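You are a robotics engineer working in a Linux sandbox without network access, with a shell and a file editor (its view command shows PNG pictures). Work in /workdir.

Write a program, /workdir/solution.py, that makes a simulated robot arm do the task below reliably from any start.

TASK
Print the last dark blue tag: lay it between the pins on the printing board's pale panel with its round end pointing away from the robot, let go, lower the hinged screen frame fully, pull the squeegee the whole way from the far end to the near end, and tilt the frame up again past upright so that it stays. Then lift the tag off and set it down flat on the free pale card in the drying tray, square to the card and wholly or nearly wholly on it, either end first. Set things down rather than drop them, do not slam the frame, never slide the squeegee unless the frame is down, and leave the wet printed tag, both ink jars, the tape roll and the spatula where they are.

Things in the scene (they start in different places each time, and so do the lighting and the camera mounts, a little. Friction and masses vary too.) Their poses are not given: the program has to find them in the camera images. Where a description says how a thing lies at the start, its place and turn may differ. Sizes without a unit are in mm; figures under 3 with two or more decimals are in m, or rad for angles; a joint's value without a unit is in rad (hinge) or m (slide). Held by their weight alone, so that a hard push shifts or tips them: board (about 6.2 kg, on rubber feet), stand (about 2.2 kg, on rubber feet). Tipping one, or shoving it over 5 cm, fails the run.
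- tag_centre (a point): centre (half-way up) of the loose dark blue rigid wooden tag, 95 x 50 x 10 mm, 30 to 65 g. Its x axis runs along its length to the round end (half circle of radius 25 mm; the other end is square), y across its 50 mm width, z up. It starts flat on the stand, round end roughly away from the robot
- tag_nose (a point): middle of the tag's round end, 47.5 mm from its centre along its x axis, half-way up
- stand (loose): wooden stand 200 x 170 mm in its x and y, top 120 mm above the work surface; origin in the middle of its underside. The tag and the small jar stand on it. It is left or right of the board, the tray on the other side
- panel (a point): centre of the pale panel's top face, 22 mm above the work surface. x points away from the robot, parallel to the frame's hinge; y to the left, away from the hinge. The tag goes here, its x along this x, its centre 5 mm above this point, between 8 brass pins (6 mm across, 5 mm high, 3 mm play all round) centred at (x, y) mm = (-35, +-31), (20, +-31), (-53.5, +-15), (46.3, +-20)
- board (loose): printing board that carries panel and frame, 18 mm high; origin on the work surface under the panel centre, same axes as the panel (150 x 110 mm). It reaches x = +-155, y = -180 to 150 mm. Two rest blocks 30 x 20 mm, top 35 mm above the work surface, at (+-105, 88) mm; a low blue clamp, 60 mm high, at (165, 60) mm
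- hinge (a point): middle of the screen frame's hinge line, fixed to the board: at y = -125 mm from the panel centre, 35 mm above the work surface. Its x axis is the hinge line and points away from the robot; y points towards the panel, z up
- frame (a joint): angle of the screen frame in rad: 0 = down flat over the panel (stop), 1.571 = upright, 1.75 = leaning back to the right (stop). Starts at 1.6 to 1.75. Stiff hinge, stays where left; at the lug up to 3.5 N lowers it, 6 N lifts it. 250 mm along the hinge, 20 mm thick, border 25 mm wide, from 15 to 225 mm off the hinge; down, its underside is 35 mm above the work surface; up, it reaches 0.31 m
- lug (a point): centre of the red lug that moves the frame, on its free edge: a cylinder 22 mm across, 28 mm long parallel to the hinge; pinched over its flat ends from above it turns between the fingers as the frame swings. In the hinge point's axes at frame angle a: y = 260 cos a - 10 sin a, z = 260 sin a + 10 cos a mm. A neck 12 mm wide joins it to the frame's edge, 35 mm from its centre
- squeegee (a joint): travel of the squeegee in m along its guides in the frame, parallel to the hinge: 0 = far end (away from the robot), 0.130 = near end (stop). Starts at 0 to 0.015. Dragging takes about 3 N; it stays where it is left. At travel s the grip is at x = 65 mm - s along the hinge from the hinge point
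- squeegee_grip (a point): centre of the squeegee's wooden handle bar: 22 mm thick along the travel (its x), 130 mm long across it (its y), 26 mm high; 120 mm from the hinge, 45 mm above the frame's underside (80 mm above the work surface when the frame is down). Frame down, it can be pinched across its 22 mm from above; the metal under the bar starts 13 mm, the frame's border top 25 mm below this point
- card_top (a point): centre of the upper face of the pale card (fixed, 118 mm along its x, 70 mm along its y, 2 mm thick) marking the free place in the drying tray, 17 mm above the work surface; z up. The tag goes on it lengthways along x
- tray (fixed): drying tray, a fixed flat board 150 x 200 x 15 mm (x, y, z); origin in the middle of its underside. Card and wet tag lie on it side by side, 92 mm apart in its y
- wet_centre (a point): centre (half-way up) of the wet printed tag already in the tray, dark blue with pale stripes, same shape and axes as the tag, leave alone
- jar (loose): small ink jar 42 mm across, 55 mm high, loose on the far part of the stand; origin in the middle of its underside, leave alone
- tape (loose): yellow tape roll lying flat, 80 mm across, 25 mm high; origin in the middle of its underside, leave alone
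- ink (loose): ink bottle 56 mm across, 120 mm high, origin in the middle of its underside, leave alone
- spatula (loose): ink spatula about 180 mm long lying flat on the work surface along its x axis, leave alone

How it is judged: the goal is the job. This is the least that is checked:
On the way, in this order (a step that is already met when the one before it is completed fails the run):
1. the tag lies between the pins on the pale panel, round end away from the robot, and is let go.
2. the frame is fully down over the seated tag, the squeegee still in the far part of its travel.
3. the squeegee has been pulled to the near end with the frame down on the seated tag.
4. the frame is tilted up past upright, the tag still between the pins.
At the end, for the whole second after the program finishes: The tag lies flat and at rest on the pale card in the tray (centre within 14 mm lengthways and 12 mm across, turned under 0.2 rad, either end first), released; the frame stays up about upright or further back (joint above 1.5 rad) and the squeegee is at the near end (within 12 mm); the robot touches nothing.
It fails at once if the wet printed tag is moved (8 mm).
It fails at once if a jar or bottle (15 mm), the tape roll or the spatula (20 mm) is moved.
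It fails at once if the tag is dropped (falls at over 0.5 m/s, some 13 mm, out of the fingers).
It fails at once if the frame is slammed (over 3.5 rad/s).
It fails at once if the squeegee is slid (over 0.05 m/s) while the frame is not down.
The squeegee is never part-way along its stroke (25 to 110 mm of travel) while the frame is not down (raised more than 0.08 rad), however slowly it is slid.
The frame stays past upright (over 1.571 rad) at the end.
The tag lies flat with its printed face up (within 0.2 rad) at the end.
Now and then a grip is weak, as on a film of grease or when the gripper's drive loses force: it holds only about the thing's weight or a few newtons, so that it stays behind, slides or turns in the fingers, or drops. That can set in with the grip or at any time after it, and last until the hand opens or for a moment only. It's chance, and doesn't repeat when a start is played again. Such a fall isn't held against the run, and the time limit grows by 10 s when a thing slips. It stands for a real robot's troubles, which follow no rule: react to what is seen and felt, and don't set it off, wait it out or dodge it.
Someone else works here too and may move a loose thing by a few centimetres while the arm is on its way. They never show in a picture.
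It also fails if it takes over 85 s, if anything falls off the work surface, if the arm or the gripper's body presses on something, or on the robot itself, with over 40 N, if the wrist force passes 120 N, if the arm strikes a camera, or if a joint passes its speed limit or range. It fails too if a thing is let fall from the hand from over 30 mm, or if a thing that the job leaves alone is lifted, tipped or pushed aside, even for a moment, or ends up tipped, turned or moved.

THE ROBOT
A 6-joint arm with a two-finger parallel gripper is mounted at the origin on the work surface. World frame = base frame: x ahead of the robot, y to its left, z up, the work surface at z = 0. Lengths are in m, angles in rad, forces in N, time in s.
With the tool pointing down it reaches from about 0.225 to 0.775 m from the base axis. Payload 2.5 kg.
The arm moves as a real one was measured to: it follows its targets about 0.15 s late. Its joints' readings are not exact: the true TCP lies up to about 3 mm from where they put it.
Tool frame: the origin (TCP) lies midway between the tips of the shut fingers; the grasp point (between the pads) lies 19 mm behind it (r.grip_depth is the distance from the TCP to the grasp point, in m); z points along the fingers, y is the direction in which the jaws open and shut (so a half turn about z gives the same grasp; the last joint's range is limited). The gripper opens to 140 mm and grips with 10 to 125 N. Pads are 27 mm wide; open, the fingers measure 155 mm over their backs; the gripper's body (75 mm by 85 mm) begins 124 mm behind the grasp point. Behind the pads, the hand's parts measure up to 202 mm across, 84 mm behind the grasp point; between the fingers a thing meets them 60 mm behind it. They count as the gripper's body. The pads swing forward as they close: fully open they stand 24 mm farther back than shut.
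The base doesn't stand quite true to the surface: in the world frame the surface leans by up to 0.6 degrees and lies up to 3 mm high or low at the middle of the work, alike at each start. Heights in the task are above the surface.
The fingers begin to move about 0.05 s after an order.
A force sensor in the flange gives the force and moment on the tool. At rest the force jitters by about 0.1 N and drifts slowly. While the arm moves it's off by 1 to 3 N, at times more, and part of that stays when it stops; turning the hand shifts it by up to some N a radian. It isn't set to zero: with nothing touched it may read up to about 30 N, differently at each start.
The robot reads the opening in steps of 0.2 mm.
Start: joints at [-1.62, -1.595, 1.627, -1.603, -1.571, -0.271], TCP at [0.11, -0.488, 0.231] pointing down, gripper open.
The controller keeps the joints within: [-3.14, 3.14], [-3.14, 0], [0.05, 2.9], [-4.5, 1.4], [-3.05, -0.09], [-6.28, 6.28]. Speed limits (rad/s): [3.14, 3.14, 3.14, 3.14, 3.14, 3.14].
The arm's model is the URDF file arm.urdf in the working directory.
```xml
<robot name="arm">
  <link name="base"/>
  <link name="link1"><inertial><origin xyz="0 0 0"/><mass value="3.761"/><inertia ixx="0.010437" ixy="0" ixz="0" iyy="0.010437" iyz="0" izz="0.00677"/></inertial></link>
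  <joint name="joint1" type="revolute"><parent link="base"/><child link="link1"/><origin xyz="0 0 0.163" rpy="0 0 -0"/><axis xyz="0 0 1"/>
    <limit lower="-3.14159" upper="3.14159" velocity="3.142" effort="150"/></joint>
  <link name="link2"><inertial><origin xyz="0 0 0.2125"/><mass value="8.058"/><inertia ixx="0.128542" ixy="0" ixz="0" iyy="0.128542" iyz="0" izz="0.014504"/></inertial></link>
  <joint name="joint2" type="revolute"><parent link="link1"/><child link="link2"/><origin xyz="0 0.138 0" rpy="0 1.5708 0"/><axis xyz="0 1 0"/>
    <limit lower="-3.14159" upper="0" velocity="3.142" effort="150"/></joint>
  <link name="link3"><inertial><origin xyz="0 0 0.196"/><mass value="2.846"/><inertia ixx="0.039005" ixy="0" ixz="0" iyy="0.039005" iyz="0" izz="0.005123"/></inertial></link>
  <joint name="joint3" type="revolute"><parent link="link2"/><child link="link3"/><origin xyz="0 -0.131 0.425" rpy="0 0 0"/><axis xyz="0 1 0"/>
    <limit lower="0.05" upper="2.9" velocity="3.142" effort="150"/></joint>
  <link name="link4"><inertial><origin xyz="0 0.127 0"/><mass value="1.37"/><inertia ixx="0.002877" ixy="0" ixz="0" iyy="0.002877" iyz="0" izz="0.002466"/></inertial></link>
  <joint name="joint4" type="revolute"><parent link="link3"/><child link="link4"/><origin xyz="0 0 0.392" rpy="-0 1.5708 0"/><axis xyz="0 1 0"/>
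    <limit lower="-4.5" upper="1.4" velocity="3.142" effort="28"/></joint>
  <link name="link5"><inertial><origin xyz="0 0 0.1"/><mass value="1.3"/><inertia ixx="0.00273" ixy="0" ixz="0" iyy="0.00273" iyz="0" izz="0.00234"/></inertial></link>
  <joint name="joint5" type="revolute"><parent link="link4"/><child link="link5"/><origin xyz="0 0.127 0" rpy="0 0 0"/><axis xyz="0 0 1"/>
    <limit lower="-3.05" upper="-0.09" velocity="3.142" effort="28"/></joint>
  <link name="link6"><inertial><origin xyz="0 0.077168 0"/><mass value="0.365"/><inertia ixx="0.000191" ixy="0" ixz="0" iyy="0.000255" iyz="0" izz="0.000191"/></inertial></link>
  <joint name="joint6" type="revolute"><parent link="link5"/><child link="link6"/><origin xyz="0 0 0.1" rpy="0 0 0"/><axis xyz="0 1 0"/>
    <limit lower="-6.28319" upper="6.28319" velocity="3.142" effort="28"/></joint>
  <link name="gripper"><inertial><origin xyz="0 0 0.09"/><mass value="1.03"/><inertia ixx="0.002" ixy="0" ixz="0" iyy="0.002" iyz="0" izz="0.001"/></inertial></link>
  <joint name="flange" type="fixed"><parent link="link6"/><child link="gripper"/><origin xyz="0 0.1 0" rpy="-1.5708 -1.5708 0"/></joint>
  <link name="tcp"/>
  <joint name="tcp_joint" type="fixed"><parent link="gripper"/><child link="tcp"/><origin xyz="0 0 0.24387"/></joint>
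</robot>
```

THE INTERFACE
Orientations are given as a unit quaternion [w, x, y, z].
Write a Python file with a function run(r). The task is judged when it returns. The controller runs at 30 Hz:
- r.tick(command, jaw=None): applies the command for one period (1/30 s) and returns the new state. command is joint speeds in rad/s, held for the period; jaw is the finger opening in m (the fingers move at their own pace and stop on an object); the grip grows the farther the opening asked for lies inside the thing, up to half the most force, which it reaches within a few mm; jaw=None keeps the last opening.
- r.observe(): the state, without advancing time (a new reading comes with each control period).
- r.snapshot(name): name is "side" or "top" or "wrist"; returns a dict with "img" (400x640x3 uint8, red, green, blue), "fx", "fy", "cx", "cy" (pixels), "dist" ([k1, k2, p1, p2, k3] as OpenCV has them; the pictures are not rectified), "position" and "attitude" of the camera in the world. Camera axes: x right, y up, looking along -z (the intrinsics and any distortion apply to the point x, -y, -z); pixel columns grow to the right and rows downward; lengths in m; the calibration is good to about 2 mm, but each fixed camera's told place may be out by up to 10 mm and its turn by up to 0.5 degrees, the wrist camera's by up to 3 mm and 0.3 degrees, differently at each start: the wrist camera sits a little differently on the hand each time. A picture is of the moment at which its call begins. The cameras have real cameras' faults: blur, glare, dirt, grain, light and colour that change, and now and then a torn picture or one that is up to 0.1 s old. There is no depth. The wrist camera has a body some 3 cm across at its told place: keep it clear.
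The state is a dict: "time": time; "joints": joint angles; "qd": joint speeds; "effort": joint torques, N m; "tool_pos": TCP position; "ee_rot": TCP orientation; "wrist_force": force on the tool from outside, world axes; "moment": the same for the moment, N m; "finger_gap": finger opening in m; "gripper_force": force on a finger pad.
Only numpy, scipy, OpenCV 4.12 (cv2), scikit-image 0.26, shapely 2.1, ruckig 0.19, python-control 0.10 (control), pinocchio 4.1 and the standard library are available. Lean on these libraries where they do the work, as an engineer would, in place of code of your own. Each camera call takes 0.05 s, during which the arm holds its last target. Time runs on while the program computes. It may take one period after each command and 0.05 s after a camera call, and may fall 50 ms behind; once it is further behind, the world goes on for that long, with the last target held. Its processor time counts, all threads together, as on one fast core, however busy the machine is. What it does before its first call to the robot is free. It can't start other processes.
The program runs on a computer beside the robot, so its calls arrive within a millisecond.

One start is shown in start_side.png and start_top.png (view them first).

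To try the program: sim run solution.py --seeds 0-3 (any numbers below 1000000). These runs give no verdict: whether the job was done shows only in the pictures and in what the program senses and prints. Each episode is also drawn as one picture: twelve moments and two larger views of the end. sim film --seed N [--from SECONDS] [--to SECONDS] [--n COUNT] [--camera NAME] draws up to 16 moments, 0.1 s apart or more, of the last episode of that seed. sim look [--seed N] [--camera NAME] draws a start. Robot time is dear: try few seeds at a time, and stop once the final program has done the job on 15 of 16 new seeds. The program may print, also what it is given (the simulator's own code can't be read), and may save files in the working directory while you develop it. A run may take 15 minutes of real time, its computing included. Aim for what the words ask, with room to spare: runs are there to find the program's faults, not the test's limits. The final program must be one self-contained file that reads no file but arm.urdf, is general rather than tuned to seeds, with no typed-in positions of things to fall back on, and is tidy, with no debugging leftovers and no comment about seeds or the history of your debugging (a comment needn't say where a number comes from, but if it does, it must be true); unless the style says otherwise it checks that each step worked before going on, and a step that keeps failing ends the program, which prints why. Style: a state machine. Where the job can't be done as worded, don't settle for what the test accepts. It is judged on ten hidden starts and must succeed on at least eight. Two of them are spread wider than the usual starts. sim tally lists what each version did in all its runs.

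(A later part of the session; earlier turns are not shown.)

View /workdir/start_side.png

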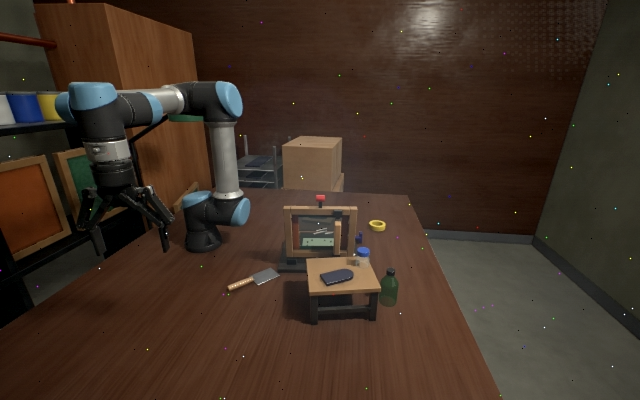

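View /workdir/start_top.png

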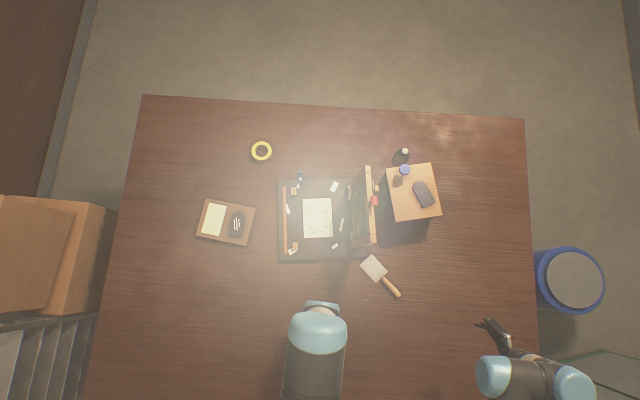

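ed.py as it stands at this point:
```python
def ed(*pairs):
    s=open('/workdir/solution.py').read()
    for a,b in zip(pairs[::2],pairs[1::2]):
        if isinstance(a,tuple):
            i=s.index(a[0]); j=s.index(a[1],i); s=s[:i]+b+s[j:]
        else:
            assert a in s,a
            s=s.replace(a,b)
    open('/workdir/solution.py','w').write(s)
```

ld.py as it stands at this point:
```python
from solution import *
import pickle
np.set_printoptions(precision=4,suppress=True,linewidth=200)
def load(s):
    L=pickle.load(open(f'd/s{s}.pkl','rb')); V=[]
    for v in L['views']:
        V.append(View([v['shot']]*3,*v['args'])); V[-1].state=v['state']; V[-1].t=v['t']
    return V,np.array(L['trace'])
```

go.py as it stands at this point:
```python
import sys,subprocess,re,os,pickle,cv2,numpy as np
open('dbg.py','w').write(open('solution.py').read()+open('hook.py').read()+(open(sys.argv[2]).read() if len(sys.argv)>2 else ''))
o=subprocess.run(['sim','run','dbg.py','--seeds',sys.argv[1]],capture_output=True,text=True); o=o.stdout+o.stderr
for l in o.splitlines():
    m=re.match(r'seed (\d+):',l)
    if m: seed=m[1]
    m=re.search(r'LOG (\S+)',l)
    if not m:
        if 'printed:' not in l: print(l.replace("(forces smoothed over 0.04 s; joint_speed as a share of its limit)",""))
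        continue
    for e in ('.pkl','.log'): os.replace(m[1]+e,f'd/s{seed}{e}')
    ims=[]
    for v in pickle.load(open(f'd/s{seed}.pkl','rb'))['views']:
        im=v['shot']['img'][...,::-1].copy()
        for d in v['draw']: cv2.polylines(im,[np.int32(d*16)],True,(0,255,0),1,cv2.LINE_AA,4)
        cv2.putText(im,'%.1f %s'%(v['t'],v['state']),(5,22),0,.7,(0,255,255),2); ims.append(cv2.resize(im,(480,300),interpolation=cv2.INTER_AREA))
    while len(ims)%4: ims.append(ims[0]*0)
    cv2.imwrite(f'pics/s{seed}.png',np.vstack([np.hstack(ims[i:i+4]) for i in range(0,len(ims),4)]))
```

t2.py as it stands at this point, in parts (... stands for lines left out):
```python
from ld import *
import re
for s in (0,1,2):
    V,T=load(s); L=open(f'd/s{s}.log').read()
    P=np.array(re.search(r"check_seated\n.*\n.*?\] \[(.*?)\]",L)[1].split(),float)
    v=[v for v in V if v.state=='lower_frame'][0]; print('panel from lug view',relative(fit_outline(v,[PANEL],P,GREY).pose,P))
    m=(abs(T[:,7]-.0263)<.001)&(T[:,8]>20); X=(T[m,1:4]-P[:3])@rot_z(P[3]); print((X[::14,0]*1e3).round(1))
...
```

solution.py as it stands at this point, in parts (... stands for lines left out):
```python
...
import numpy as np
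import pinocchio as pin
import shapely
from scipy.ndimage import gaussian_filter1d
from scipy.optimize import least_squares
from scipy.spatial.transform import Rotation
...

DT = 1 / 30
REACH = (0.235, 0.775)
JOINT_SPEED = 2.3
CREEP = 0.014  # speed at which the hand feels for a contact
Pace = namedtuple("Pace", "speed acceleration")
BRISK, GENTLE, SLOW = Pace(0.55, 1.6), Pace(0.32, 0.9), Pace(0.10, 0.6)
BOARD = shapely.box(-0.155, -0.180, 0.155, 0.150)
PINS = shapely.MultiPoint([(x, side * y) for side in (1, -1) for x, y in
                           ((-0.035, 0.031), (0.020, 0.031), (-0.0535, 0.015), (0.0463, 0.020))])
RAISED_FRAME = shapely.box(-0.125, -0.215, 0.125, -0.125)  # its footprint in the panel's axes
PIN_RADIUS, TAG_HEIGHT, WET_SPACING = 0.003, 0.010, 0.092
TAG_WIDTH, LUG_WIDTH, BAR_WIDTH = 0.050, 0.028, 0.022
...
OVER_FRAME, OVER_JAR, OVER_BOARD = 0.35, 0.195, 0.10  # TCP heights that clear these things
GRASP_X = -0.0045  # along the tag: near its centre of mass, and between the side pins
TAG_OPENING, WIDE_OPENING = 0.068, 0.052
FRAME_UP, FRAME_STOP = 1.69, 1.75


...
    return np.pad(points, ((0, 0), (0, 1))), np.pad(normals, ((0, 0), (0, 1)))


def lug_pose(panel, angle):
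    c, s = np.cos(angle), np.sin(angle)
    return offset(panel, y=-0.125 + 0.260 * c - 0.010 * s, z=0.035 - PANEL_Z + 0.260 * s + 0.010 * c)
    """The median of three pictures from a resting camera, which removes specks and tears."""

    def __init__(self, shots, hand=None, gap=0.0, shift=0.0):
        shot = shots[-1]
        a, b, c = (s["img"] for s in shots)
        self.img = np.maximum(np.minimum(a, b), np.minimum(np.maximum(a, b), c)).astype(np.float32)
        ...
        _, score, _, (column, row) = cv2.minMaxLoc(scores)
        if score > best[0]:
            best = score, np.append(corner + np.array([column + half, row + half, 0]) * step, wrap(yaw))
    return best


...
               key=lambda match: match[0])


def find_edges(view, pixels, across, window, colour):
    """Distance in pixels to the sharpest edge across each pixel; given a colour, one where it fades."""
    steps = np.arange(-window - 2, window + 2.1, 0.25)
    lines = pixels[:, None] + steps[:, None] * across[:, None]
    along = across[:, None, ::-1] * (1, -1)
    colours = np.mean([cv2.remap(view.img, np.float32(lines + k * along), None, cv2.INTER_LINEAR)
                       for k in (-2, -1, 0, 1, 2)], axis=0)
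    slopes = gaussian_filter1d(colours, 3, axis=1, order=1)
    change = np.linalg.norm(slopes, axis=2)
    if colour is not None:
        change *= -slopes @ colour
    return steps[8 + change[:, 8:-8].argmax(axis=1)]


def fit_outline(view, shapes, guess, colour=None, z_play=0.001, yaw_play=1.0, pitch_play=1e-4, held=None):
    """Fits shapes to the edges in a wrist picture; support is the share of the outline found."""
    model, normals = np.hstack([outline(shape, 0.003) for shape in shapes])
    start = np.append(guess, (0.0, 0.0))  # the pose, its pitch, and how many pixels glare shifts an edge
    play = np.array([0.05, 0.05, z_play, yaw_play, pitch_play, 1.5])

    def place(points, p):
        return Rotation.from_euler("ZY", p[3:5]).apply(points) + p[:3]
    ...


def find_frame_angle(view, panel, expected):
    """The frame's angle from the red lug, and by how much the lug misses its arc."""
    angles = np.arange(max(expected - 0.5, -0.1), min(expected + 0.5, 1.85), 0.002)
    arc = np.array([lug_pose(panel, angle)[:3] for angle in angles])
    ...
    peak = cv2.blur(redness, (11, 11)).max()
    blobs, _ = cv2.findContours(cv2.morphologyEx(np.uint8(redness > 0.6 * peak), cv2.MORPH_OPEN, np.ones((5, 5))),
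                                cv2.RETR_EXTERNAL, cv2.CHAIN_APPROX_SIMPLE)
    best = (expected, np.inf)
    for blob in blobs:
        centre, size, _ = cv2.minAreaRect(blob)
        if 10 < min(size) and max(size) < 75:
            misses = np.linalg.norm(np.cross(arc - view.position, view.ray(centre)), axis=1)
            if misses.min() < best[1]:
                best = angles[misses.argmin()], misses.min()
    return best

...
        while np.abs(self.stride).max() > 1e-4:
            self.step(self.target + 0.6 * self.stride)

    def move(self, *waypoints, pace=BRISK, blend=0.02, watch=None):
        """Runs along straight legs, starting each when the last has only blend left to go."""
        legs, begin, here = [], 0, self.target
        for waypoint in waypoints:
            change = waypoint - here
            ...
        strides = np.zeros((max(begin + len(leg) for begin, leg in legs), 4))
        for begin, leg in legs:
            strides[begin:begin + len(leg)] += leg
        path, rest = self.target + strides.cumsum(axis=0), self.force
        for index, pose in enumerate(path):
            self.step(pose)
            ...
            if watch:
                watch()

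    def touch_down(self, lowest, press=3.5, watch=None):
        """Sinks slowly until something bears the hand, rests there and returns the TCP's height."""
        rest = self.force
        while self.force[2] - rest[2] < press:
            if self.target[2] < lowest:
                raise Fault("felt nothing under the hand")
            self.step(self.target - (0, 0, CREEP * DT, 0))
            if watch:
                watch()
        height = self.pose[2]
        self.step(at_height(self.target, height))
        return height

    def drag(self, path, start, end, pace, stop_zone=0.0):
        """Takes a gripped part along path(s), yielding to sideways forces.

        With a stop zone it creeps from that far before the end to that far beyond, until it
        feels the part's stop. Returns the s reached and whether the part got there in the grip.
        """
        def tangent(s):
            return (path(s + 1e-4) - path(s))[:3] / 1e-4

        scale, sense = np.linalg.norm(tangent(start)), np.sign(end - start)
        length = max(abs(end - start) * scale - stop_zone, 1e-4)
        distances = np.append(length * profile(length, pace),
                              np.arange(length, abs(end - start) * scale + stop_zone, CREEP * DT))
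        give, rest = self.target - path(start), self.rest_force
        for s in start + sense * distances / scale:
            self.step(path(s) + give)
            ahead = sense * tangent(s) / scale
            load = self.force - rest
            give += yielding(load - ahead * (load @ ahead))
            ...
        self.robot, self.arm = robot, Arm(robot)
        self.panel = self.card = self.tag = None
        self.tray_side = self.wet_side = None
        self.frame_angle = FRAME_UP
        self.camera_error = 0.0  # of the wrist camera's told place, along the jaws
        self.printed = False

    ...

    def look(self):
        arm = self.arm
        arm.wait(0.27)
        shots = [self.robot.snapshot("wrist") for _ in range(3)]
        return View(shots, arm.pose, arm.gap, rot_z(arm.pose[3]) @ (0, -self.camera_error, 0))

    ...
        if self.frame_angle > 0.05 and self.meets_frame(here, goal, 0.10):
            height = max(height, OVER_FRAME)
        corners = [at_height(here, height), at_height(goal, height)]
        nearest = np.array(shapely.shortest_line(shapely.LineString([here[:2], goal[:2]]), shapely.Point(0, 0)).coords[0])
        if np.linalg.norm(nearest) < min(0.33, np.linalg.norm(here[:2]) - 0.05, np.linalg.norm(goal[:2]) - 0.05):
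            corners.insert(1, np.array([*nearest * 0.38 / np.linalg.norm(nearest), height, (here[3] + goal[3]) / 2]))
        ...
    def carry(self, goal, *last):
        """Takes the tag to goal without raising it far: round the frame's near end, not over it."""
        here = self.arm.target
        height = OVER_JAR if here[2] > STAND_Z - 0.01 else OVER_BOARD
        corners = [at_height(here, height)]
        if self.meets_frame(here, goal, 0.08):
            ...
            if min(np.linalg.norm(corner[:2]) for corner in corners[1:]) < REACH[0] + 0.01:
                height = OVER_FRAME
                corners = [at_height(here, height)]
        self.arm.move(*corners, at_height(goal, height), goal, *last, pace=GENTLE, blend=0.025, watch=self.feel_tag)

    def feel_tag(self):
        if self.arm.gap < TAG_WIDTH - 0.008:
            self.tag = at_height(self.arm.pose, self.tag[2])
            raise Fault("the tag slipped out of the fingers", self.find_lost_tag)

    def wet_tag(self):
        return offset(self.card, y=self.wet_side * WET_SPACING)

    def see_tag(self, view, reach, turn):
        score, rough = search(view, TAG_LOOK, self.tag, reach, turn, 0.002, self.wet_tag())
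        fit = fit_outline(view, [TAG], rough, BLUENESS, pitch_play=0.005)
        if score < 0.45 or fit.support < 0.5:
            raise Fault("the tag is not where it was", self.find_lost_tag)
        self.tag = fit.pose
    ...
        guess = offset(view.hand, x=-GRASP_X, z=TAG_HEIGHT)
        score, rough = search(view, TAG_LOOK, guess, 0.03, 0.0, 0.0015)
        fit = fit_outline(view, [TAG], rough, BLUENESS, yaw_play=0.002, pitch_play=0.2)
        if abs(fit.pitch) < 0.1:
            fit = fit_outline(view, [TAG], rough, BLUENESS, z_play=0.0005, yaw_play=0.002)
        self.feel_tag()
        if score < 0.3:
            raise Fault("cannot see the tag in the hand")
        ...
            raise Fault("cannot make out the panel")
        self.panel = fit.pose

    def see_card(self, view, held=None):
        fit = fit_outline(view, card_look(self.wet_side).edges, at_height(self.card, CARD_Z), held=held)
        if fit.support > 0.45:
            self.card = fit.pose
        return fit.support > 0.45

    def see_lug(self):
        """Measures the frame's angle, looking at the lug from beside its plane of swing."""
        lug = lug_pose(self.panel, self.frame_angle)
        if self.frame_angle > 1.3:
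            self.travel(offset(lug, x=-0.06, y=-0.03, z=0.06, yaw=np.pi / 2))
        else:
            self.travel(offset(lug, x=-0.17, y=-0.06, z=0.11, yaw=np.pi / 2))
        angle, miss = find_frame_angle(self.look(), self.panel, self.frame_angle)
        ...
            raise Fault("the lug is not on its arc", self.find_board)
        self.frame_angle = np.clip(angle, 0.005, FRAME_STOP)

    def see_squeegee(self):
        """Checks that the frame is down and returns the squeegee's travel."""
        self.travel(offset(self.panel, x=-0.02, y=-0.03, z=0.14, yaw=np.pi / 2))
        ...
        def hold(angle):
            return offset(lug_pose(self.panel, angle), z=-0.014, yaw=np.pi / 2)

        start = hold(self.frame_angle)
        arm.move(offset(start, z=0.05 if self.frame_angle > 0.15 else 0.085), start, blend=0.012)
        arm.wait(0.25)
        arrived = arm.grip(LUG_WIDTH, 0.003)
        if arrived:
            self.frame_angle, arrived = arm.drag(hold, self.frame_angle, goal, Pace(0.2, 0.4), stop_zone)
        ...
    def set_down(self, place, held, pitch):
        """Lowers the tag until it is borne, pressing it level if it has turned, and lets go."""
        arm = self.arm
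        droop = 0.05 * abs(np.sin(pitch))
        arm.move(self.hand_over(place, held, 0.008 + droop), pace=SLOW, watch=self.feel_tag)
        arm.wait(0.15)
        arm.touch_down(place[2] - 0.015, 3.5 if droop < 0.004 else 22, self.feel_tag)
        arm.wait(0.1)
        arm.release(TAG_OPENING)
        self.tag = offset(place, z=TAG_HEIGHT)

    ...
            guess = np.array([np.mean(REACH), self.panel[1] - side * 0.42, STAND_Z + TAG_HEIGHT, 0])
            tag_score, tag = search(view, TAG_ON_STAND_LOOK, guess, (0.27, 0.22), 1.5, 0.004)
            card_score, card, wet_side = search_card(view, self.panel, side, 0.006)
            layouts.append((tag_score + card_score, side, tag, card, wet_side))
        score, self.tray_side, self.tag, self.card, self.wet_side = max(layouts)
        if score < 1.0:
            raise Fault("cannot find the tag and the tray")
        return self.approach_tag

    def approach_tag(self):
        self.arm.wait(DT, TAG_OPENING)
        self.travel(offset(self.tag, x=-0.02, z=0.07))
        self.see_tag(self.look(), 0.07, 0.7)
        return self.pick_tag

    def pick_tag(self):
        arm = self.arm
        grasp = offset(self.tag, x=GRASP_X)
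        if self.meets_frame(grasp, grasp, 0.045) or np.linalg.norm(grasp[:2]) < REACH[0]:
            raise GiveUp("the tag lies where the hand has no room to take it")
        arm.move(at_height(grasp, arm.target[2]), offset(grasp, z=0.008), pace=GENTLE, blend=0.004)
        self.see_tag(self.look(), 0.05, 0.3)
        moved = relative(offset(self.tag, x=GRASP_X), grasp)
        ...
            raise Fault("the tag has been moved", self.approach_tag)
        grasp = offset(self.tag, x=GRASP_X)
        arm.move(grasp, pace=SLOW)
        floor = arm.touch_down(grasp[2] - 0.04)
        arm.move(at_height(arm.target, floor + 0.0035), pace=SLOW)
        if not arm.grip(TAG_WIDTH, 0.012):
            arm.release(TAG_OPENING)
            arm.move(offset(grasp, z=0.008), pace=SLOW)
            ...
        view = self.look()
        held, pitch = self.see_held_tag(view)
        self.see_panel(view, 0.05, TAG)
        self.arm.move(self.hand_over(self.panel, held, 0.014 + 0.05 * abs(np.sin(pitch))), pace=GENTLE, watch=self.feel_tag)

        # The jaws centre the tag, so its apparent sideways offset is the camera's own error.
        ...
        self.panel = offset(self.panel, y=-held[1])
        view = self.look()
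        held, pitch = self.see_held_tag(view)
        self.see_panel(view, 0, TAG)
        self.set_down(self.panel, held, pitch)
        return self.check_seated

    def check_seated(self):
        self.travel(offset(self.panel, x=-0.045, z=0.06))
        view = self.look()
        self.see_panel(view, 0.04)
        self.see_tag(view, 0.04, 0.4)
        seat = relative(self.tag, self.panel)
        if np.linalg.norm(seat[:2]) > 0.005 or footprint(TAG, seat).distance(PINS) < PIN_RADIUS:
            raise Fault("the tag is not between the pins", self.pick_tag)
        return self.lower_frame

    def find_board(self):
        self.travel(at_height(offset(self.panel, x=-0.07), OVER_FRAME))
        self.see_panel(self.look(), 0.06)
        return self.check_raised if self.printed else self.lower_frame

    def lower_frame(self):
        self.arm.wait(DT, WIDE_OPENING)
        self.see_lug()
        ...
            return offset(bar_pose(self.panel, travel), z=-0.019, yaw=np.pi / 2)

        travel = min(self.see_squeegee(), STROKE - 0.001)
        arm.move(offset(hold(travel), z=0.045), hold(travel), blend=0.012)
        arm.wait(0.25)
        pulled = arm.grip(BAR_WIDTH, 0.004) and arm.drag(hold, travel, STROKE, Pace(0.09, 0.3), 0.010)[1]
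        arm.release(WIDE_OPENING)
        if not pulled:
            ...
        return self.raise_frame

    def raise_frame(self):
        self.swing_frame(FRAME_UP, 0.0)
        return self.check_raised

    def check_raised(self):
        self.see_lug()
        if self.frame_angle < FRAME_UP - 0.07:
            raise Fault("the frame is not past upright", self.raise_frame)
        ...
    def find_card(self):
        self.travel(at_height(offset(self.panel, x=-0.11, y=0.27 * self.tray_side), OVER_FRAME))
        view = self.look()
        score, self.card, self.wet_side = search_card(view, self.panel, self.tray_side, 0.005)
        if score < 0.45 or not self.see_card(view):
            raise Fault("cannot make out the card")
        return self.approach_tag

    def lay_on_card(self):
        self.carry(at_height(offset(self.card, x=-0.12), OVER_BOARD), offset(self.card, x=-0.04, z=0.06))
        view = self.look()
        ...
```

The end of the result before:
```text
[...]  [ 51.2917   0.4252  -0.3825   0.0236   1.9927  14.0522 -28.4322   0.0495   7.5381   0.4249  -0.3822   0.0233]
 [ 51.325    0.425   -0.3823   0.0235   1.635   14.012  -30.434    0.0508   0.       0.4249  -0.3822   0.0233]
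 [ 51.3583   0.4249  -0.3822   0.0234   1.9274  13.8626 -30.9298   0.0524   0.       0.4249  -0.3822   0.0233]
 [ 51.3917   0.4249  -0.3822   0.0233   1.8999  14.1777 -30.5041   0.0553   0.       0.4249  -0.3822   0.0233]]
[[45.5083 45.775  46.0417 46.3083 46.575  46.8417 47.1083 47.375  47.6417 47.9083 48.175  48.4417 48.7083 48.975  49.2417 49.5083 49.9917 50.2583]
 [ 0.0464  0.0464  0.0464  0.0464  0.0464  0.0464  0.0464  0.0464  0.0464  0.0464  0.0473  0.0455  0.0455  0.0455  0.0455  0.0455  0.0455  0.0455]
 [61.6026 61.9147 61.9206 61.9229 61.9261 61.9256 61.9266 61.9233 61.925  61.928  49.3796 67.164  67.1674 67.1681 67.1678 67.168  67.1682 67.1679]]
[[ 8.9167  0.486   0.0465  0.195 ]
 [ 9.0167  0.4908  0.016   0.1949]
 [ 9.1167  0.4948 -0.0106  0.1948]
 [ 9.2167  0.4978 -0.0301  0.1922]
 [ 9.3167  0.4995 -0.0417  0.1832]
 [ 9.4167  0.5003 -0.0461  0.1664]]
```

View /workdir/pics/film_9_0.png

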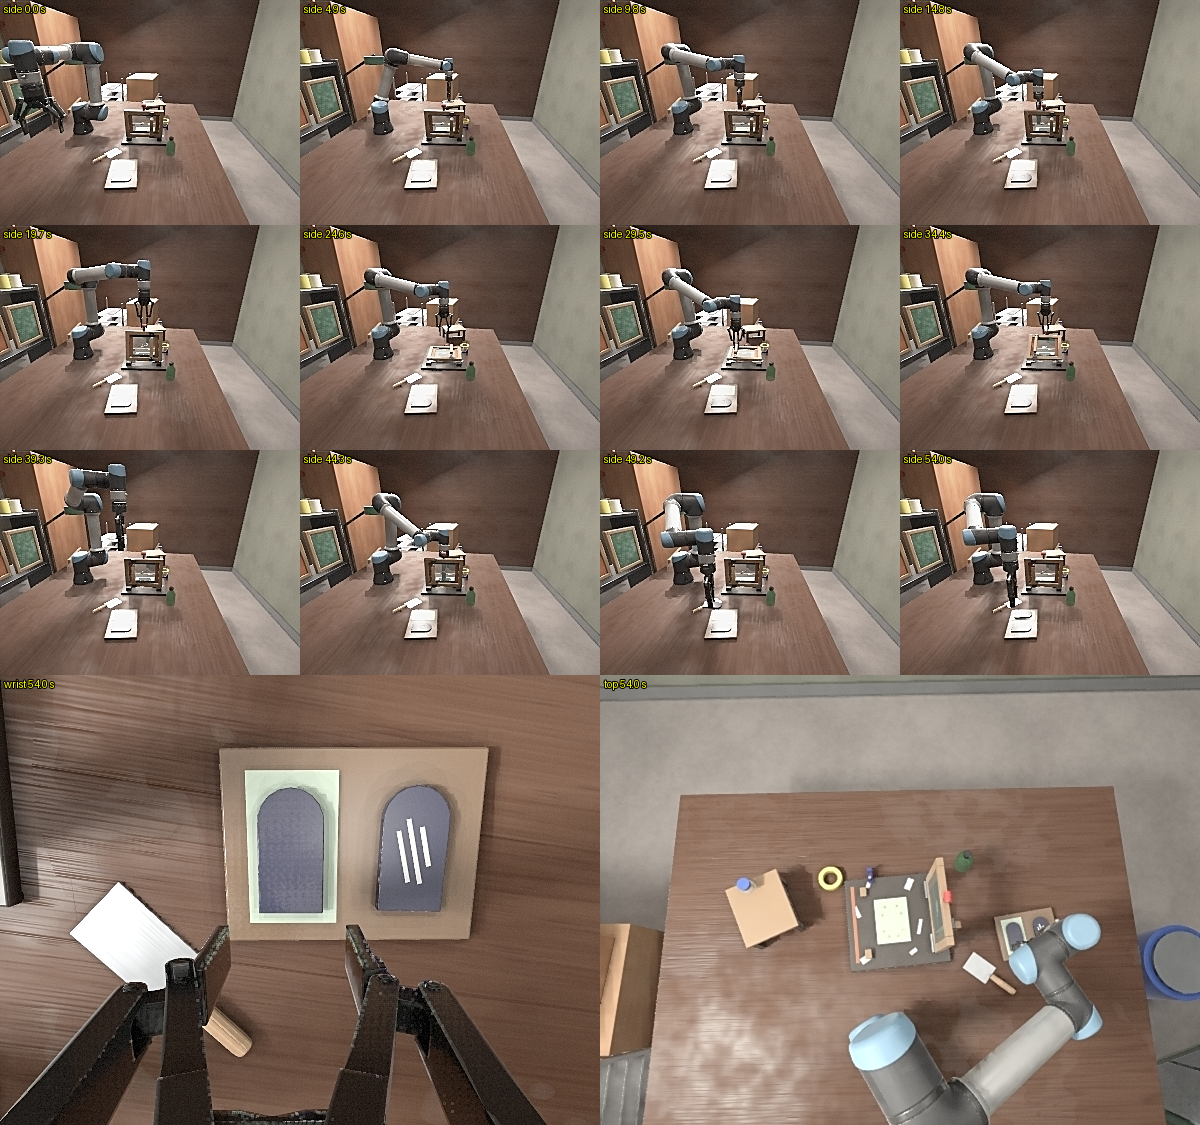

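```bash
cd /workdir; python3 - <<'E'
from ed import ed
ed(("def find_edges","def fit_outline"),'''def find_edges(view, pixels, across, window, colour):
    """Distance in pixels from each pixel to an edge across it.

    That is the sharpest edge or, given a colour, the innermost clear edge at which the colour
    fades, since the edge of a thing's shadow can be sharper than its own.
    """
    steps = np.arange(-window - 2, window + 2.1, 0.25)
    lines = pixels[:, None] + steps[:, None] * across[:, None]
    along = across[:, None, ::-1] * (1, -1)
    colours = np.mean([cv2.remap(view.img, np.float32(lines + k * along), None, cv2.INTER_LINEAR)
                       for k in (-2, -1, 0, 1, 2)], axis=0)
    slopes = gaussian_filter1d(colours, 3, axis=1, order=1)[:, 8:-8]
    change = np.linalg.norm(slopes, axis=2)
    if colour is not None:
        change *= np.maximum(-slopes @ colour, 0)
        change = (change == maximum_filter1d(change, 13, axis=1)) & (change > 0.25 * change.max(axis=1, keepdims=True))
    return steps[8 + change.argmax(axis=1)]


''',"import gaussian_filter1d","import gaussian_filter1d, maximum_filter1d",
"shot = shots[-1]","shot = shots[1]",
'and by how much the lug misses its arc."""','and the vector by which the lug misses its arc."""',
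"best = (expected, np.inf)","best = (expected, np.ones(3))",
("            misses = np.linalg.norm(np.cross","    return best"),'''            ray, to_arc = view.ray(centre), arc - view.position
            misses = np.outer(to_arc @ ray, ray) - to_arc
            nearest = np.linalg.norm(misses, axis=1).argmin()
            if np.linalg.norm(misses[nearest]) < np.linalg.norm(best[1]):
                best = angles[nearest], misses[nearest]
''',
"FRAME_UP, FRAME_STOP = 1.69, 1.75","FRAME_UP = 1.72",
"RAISED_FRAME = shapely.box(-0.125, -0.215, 0.125, -0.125)","HAND = rectangle(0.080, 0.140) | translate(rectangle(0.060, 0.035), 0.066, -0.008)  # with its camera\nRAISED_FRAME = shapely.box(-0.125, -0.205, 0.125, -0.130)",
"CREEP = 0.014","CREEP = 0.013",
# motion
("    def move(","        legs, begin"),'''    def move(self, *waypoints, pace=BRISK, blend=0.02, watch=None):
        """Runs along straight legs, starting each when the last has only blend left to go."""
''',
("        path, rest = self.target + strides","    def touch_down"),'''        rest = self.force
        for pose in self.target + strides.cumsum(axis=0):
            self.step(pose)
            if np.linalg.norm(self.force - rest) > 35:
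                self.recoil(self.force - rest)
            if watch:
                watch()

    def recoil(self, load):
        self.step(np.append(self.pose[:3] + 0.004 * load / np.linalg.norm(load), self.target[3]))
        self.wait(0.3)
        raise Fault("the hand ran into something")

    def straddle(self, pose, clearance, depth):
        """Comes down from clearance above pose, feeling its way for the last depth."""
        self.move(offset(pose, z=clearance), offset(pose, z=depth), blend=0.012)
        self.wait(0.1)
        rest = self.force

        def watch():
            if self.force[2] - rest[2] > 8:
                self.recoil(self.force - rest)

        self.move(pose, pace=Pace(0.07, 0.6), watch=watch)
        self.wait(0.1)
        watch()

''',
("    def touch_down","    def drag"),'''    def touch_down(self, lowest, firm_above=np.inf, watch=None):
        """Sinks slowly until something bears the hand, and rests there.

        Above the height firm_above it takes a firmer push to stop it.
        """
        rest = self.force
        while self.force[2] - rest[2] < (18 if self.pose[2] > firm_above else 3.5):
            if self.target[2] < lowest:
                raise Fault("felt nothing under the hand")
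            self.step(offset(self.target, z=-CREEP * DT))
            if watch:
                watch()
        self.step(at_height(self.target, self.pose[2] + 0.0003))
        self.wait(0.1)

''',
'''        floor = arm.touch_down(grasp[2] - 0.04)
        arm.move(at_height(arm.target, floor + 0.0035), pace=SLOW)''','''        arm.touch_down(grasp[2] - 0.04)
        arm.move(offset(arm.target, z=0.0035), pace=SLOW)  # room for the pads to swing forward''',
"        arm.wait(0.27)\n","        arm.wait(0.33)\n",
"        self.frame_angle = FRAME_UP\n","        self.card_score = 0.0\n        self.frame_angle = FRAME_UP\n        self.lug_shift = 0.0  # along the hinge, from where the panel's pose puts the lug\n",
("        height = OVER_JAR if here","        self.arm.move(*corners, at_height(goal"),'''        height = OVER_BOARD if self.printed or np.linalg.norm((goal - here)[:2]) < 0.1 else OVER_JAR
        corners = [at_height(here, height)]
        if self.meets_frame(here, goal, 0.08):
            sides = [-0.02 if relative(pose, self.panel)[1] > -0.17 else -0.30 for pose in (here, goal)]
            for x in (-0.245, -0.225, -0.205):
                detour = [at_height(offset(self.panel, x, y), height) for y in sides]
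                if shapely.LineString([corner[:2] for corner in detour]).distance(BASE) > REACH[0] + 0.01:
                    corners += detour
                    break
            else:
                height = OVER_FRAME
                corners = [at_height(here, height)]
''',"shapely.Point(0, 0)).coords","BASE).coords","JOINT_SPEED = 2.3","BASE = shapely.Point(0, 0)\nJOINT_SPEED = 2.3",
("            self.tag = at_height(self.arm.pose","\n    def wet_tag"),'''            stayed = np.linalg.norm((self.arm.pose - self.tag)[:2]) < 0.02
            if not stayed:
                self.tag = self.arm.pose
            raise Fault("the tag slipped out of the fingers", self.approach_tag if stayed else self.find_lost_tag)
''',
"if score < 0.45 or fit.support < 0.5:","if score < 0.45 or score + fit.support < 1.0:",
("    def see_lug(self)","    def see_squeegee"),'''    def see_board(self):
        self.travel(at_height(offset(self.panel, x=-0.07), OVER_FRAME))
        self.see_panel(self.look(), 0.06)

    def see_lug(self):
        """Measures the frame's angle from beside the lug's plane of swing, and notices a moved board."""
        for second_look in (False, True):
            if second_look:
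                self.see_board()
            if self.frame_angle > 1.55:
                self.travel(at_height(offset(self.panel, x=-0.075, y=-0.19, yaw=np.pi / 2), OVER_FRAME))
            else:
                self.travel(offset(lug_pose(self.panel, self.frame_angle), x=-0.15, y=-0.06, z=0.11, yaw=np.pi / 2))
            view = self.look()
            if self.frame_angle > 1.55 and not second_look:
                panel = fit_outline(view, [PANEL], self.panel, GREY)
                if panel.support < 0.7 or np.linalg.norm((panel.pose - self.panel)[:2]) > 0.012:
                    continue
            angle, miss = find_frame_angle(view, self.panel, self.frame_angle)
            if np.linalg.norm(miss) < 0.012:
                self.frame_angle = max(angle, 0.005)
                self.lug_shift = miss @ rot_z(self.panel[3])[:, 0]
                return
        raise Fault("cannot find the lug")

''',
("    def find_board","    def lower_frame"),"",
("        start = hold(self.frame_angle)","        arrived = arm.grip"),'''        start = offset(hold(self.frame_angle), y=-self.lug_shift)
        self.lug_shift = 0.0
        arm.straddle(start, 0.06 if self.frame_angle > 1.3 else 0.10, 0.030)
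''',
'''        arm.move(offset(hold(travel), z=0.045), hold(travel), blend=0.012)
        arm.wait(0.25)
''',"        arm.straddle(hold(travel), 0.05, 0.025)\n",
("        droop = 0.05","        arm.release(TAG_OPENING)"),'''        arm.move(self.hand_over(place, held, 0.011 + droop(pitch)), pace=SLOW, watch=self.feel_tag)
        arm.wait(0.1)
        arm.touch_down(place[2] - 0.015, place[2] + 0.003, self.feel_tag)
''',"0.014 + 0.05 * abs(np.sin(pitch))","0.016 + droop(pitch)",
"def lug_pose",'''def droop(pitch):
    """How much lower one end of the tag hangs when it has turned in the fingers."""
    return TAG.bounds[2] * abs(np.sin(pitch))


def lug_pose''',
("        if abs(fit.pitch) < 0.1:","        self.feel_tag()"),'''        level = fit_outline(view, [TAG], rough, BLUENESS, z_play=0.0005, yaw_play=0.002)
        if level.support > fit.support - 0.15:
            fit = level
''',
'''        self.see_panel(view, 0, TAG)
''','''        first_sight = self.panel
        self.see_panel(view, 0, TAG)
        if np.linalg.norm((self.panel - first_sight)[:2]) > 0.003:
            raise Fault("the board has been moved")
        self.panel = (self.panel + first_sight) / 2
''',
"card, wet_side))","card, wet_side, card_score))","self.card, self.wet_side = max(layouts)","self.card, self.wet_side, self.card_score = max(layouts)",
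("    def approach_tag","        self.travel("),'''    def approach_tag(self):
        if footprint(HAND, relative(self.tag, self.panel)).intersects(RAISED_FRAME) or np.linalg.norm(self.tag[:2]) < 0.21:
            raise GiveUp("the tag lies where the hand has no room to take it")
        self.arm.wait(DT, TAG_OPENING)
''',
("        if self.meets_frame(grasp, grasp","        arm.move(at_height(grasp"),"",
'''        self.swing_frame(FRAME_UP, 0.0)
''','''        try:
            self.swing_frame(FRAME_UP, 0.0)
        except Fault as fault:
            raise Fault(fault, self.check_raised) from fault
''',
("        score, self.card, self.wet_side = search_card","    def lay_on_card"),'''        match = search_card(view, self.panel, self.tray_side, 0.005)
        if match[0] > self.card_score or np.linalg.norm((match[1] - self.card)[:2]) < 0.035:
            self.card_score, self.card, self.wet_side = max(match[0], self.card_score), *match[1:]
        if not self.see_card(view) and self.card_score < 0.7:
            raise Fault("cannot make out the card")
        return self.return_to_tag

    def return_to_tag(self):
        self.arm.wait(DT, TAG_OPENING)
        self.see_seat()
        return self.pick_tag

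''',
("        self.travel(offset(self.panel, x=-0.045, z=0.06))","        if np.linalg.norm(seat"),"        seat = self.see_seat()\n",
"    def see_card(",'''    def see_seat(self):
        """The tag's pose in the panel's axes."""
        self.travel(offset(self.panel, x=-0.045, z=0.07))
        view = self.look()
        self.see_panel(view, 0.05)
        self.tag = offset(self.panel, z=TAG_HEIGHT)
        self.see_tag(view, 0.04, 0.4)
        return relative(self.tag, self.panel)

    def see_card(''')
E
cat > t2.py <<'E'
from ld import *
import re
for s in (0,1,2):
    V,T=load(s); L=open(f'd/s{s}.log').read()
    P=np.array(re.search(r"check_seated\n.*\n.*?\] \[(.*?)\]",L)[1].split(),float)
    for v in V:
        if v.t>10 and v.state in('check_seated','approach_tag','pick_tag'):
            sc,r=search(v,TAG_LOOK,offset(P,z=.01),.04,.4,.002); f=fit_outline(v,[TAG],r,BLUENESS); p=fit_outline(v,[PANEL],P,GREY)
            print(s,v.state,relative(f.pose,p.pose),np.array([sc,f.support,p.support]))
E
python3 t2.py; python3 go.py 3-8
```

```text
0 check_seated [-0.0001  0.0001  0.0092 -0.0027] [0.8269 0.9213 1.    ]
0 approach_tag [-0.0002  0.0001  0.0094 -0.001 ] [0.8361 0.9775 1.    ]
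0 pick_tag [0.     0.0001 0.0093 0.0015] [0.7975 0.9438 1.    ]
1 check_seated [-0.     -0.      0.0096 -0.0039] [0.8353 0.9438 1.    ]
1 approach_tag [-0.0001 -0.0001  0.0096 -0.0043] [0.8534 0.9438 1.    ]
1 pick_tag [-0.0003 -0.0001  0.0093 -0.005 ] [0.7995 0.809  1.    ]
2 check_seated [-0.0002 -0.      0.0096 -0.0007] [0.8239 0.9101 1.    ]
2 approach_tag [-0.0002 -0.      0.0098 -0.0033] [0.8    0.8427 1.    ]
2 approach_tag [-0.0001 -0.      0.0098 -0.0031] [0.797  0.8989 1.    ]
2 pick_tag [ 0.0002 -0.      0.0097 -0.0092] [0.7693 0.8202 1.    ]
seed 3: stopped at 18.27 s: the program stopped with an error, or used up its computing time (18.27 s, 1.09 s of it while the program computed)
  peaks : {'wrist_N': 14.8, 'joint_speed': 0.71}; upsets: ['board was moved 25 mm at 9.7 s']
    Traceback (most recent call last):
      File "/workdir/dbg.py", line 894, in run
        try: _run(r)
             ~~~~^^^
      File "/workdir/dbg.py", line 832, in run
        state = state()
      File "/workdir/dbg.py", line 875, in g
        i=len(_L['trace']); o=f(self,*a,**k)
                              ~^^^^^^^^^^^^^
      File "/workdir/dbg.py", line 753, in lower_frame
        self.see_lug()
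        ~~~~~~~~~~~~^^
      File "/workdir/dbg.py", line 608, in see_lug
        angle, miss = find_frame_angle(view, self.panel, self.frame_angle)
                      ~~~~~~~~~~~~~~~~^^^^^^^^^^^^^^^^^^^^^^^^^^^^^^^^^^^^
      File "/workdir/dbg.py", line 865, in find_frame_angle
        o=_fa(view,panel,e); _P('   lug',np.array([e,*o])); c=view.project(lug_pose(panel,o[0])[:3]); view.rec['draw'].append(c+np.array([[3,0],[0,3],[-3,0],[0,-3]])); return o
                                         ~~~~~~~~^^^^^^^^
    ValueError: setting an array element with a sequence. The requested array has an inhomogeneous shape after 1 dimensions. The detected shape was (3,) + inhomogeneous part.
    seat [-0.001   0.0001  0.0104 -0.0067]
seed 4: stopped at 17.67 s: the program stopped with an error, or used up its computing time (17.67 s, 1.06 s of it while the program computed)
  peaks : {'wrist_N': 14.91, 'joint_speed': 0.7}
    Traceback (most recent call last):
      File "/workdir/dbg.py", line 894, in run
        try: _run(r)
             ~~~~^^^
      File "/workdir/dbg.py", line 832, in run
        state = state()
      File "/workdir/dbg.py", line 875, in g
        i=len(_L['trace']); o=f(self,*a,**k)
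                              ~^^^^^^^^^^^^^
      File "/workdir/dbg.py", line 753, in lower_frame
        self.see_lug()
        ~~~~~~~~~~~~^^
      File "/workdir/dbg.py", line 608, in see_lug
        angle, miss = find_frame_angle(view, self.panel, self.frame_angle)
                      ~~~~~~~~~~~~~~~~^^^^^^^^^^^^^^^^^^^^^^^^^^^^^^^^^^^^
      File "/workdir/dbg.py", line 865, in find_frame_angle
        o=_fa(view,panel,e); _P('   lug',np.array([e,*o])); c=view.project(lug_pose(panel,o[0])[:3]); view.rec['draw'].append(c+np.array([[3,0],[0,3],[-3,0],[0,-3]])); return o
                                         ~~~~~~~~^^^^^^^^
    ValueError: setting an array element with a sequence. The requested array has an inhomogeneous shape after 1 dimensions. The detected shape was (3,) + inhomogeneous part.
    seat [-0.0014 -0.0002  0.0095 -0.0013]
seed 5: stopped at 17.96 s: the program stopped with an error, or used up its computing time (17.96 s, 1.04 s of it while the program computed)
  peaks : {'wrist_N': 9.62, 'joint_speed': 0.58}
    Traceback (most recent call last):
      File "/workdir/dbg.py", line 894, in run
        try: _run(r)
             ~~~~^^^
      File "/workdir/dbg.py", line 832, in run
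        state = state()
      File "/workdir/dbg.py", line 875, in g
        i=len(_L['trace']); o=f(self,*a,**k)
                              ~^^^^^^^^^^^^^
      File "/workdir/dbg.py", line 753, in lower_frame
        self.see_lug()
        ~~~~~~~~~~~~^^
      File "/workdir/dbg.py", line 608, in see_lug
        angle, miss = find_frame_angle(view, self.panel, self.frame_angle)
                      ~~~~~~~~~~~~~~~~^^^^^^^^^^^^^^^^^^^^^^^^^^^^^^^^^^^^
      File "/workdir/dbg.py", line 865, in find_frame_angle
        o=_fa(view,panel,e); _P('   lug',np.array([e,*o])); c=view.project(lug_pose(panel,o[0])[:3]); view.rec['draw'].append(c+np.array([[3,0],[0,3],[-3,0],[0,-3]])); return o
                                         ~~~~~~~~^^^^^^^^
    ValueError: setting an array element with a sequence. The requested array has an inhomogeneous shape after 1 dimensions. The detected shape was (3,) + inhomogeneous part.
    seat [-0.0006 -0.0003  0.0097 -0.0089]
seed 6: stopped at 18.53 s: the program stopped with an error, or used up its computing time (18.53 s, 1.05 s of it while the program computed)
  peaks : {'wrist_N': 14.09, 'joint_speed': 0.57}
    Traceback (most recent call last):
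      File "/workdir/dbg.py", line 894, in run
        try: _run(r)
             ~~~~^^^
      File "/workdir/dbg.py", line 832, in run
        state = state()
      File "/workdir/dbg.py", line 875, in g
        i=len(_L['trace']); o=f(self,*a,**k)
                              ~^^^^^^^^^^^^^
      File "/workdir/dbg.py", line 753, in lower_frame
        self.see_lug()
        ~~~~~~~~~~~~^^
      File "/workdir/dbg.py", line 608, in see_lug
        angle, miss = find_frame_angle(view, self.panel, self.frame_angle)
                      ~~~~~~~~~~~~~~~~^^^^^^^^^^^^^^^^^^^^^^^^^^^^^^^^^^^^
      File "/workdir/dbg.py", line 865, in find_frame_angle
        o=_fa(view,panel,e); _P('   lug',np.array([e,*o])); c=view.project(lug_pose(panel,o[0])[:3]); view.rec['draw'].append(c+np.array([[3,0],[0,3],[-3,0],[0,-3]])); return o
                                         ~~~~~~~~^^^^^^^^
    ValueError: setting an array element with a sequence. The requested array has an inhomogeneous shape after 1 dimensions. The detected shape was (3,) + inhomogeneous part.
    seat [-0.0001 -0.      0.0098 -0.0029]
seed 7: stopped at 18.88 s: the program stopped with an error, or used up its computing time (18.88 s, 0.93 s of it while the program computed)
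  peaks : {'wrist_N': 13.91, 'joint_speed': 0.64}
    Traceback (most recent call last):
      File "/workdir/dbg.py", line 894, in run
        try: _run(r)
             ~~~~^^^
      File "/workdir/dbg.py", line 832, in run
        state = state()
      File "/workdir/dbg.py", line 875, in g
        i=len(_L['trace']); o=f(self,*a,**k)
                              ~^^^^^^^^^^^^^
      File "/workdir/dbg.py", line 753, in lower_frame
        self.see_lug()
        ~~~~~~~~~~~~^^
      File "/workdir/dbg.py", line 608, in see_lug
        angle, miss = find_frame_angle(view, self.panel, self.frame_angle)
                      ~~~~~~~~~~~~~~~~^^^^^^^^^^^^^^^^^^^^^^^^^^^^^^^^^^^^
      File "/workdir/dbg.py", line 865, in find_frame_angle
        o=_fa(view,panel,e); _P('   lug',np.array([e,*o])); c=view.project(lug_pose(panel,o[0])[:3]); view.rec['draw'].append(c+np.array([[3,0],[0,3],[-3,0],[0,-3]])); return o
                                         ~~~~~~~~^^^^^^^^
    ValueError: setting an array element with a sequence. The requested array has an inhomogeneous shape after 1 dimensions. The detected shape was (3,) + inhomogeneous part.
    seat [-0.0009 -0.0001  0.0098 -0.0022]
seed 8: stopped at 18.18 s: the program stopped with an error, or used up its computing time (18.18 s, 0.97 s of it while the program computed)
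  peaks : {'wrist_N': 10.1, 'joint_speed': 0.72}; upsets: ['board was moved 16 mm at 10.3 s']
    Traceback (most recent call last):
      File "/workdir/dbg.py", line 894, in run
        try: _run(r)
             ~~~~^^^
      File "/workdir/dbg.py", line 832, in run
        state = state()
      File "/workdir/dbg.py", line 875, in g
        i=len(_L['trace']); o=f(self,*a,**k)
                              ~^^^^^^^^^^^^^
      File "/workdir/dbg.py", line 753, in lower_frame
        self.see_lug()
        ~~~~~~~~~~~~^^
      File "/workdir/dbg.py", line 608, in see_lug
        angle, miss = find_frame_angle(view, self.panel, self.frame_angle)
                      ~~~~~~~~~~~~~~~~^^^^^^^^^^^^^^^^^^^^^^^^^^^^^^^^^^^^
      File "/workdir/dbg.py", line 865, in find_frame_angle
        o=_fa(view,panel,e); _P('   lug',np.array([e,*o])); c=view.project(lug_pose(panel,o[0])[:3]); view.rec['draw'].append(c+np.array([[3,0],[0,3],[-3,0],[0,-3]])); return o
                                         ~~~~~~~~^^^^^^^^
    ValueError: setting an array element with a sequence. The requested array has an inhomogeneous shape after 1 dimensions. The detected shape was (3,) + inhomogeneous part.
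    seat [ 0.     -0.0003  0.0096  0.0028]
seed 3 drawn, picture: /workdir/pics/film_15_3.png
seed 4 drawn, picture: /workdir/pics/film_15_4.png
seed 5 drawn, picture: /workdir/pics/film_15_5.png
seed 6 drawn, picture: /workdir/pics/film_15_6.png
seed 7 drawn, picture: /workdir/pics/film_15_7.png
seed 8 drawn, picture: /workdir/pics/film_15_8.png
6 run
```

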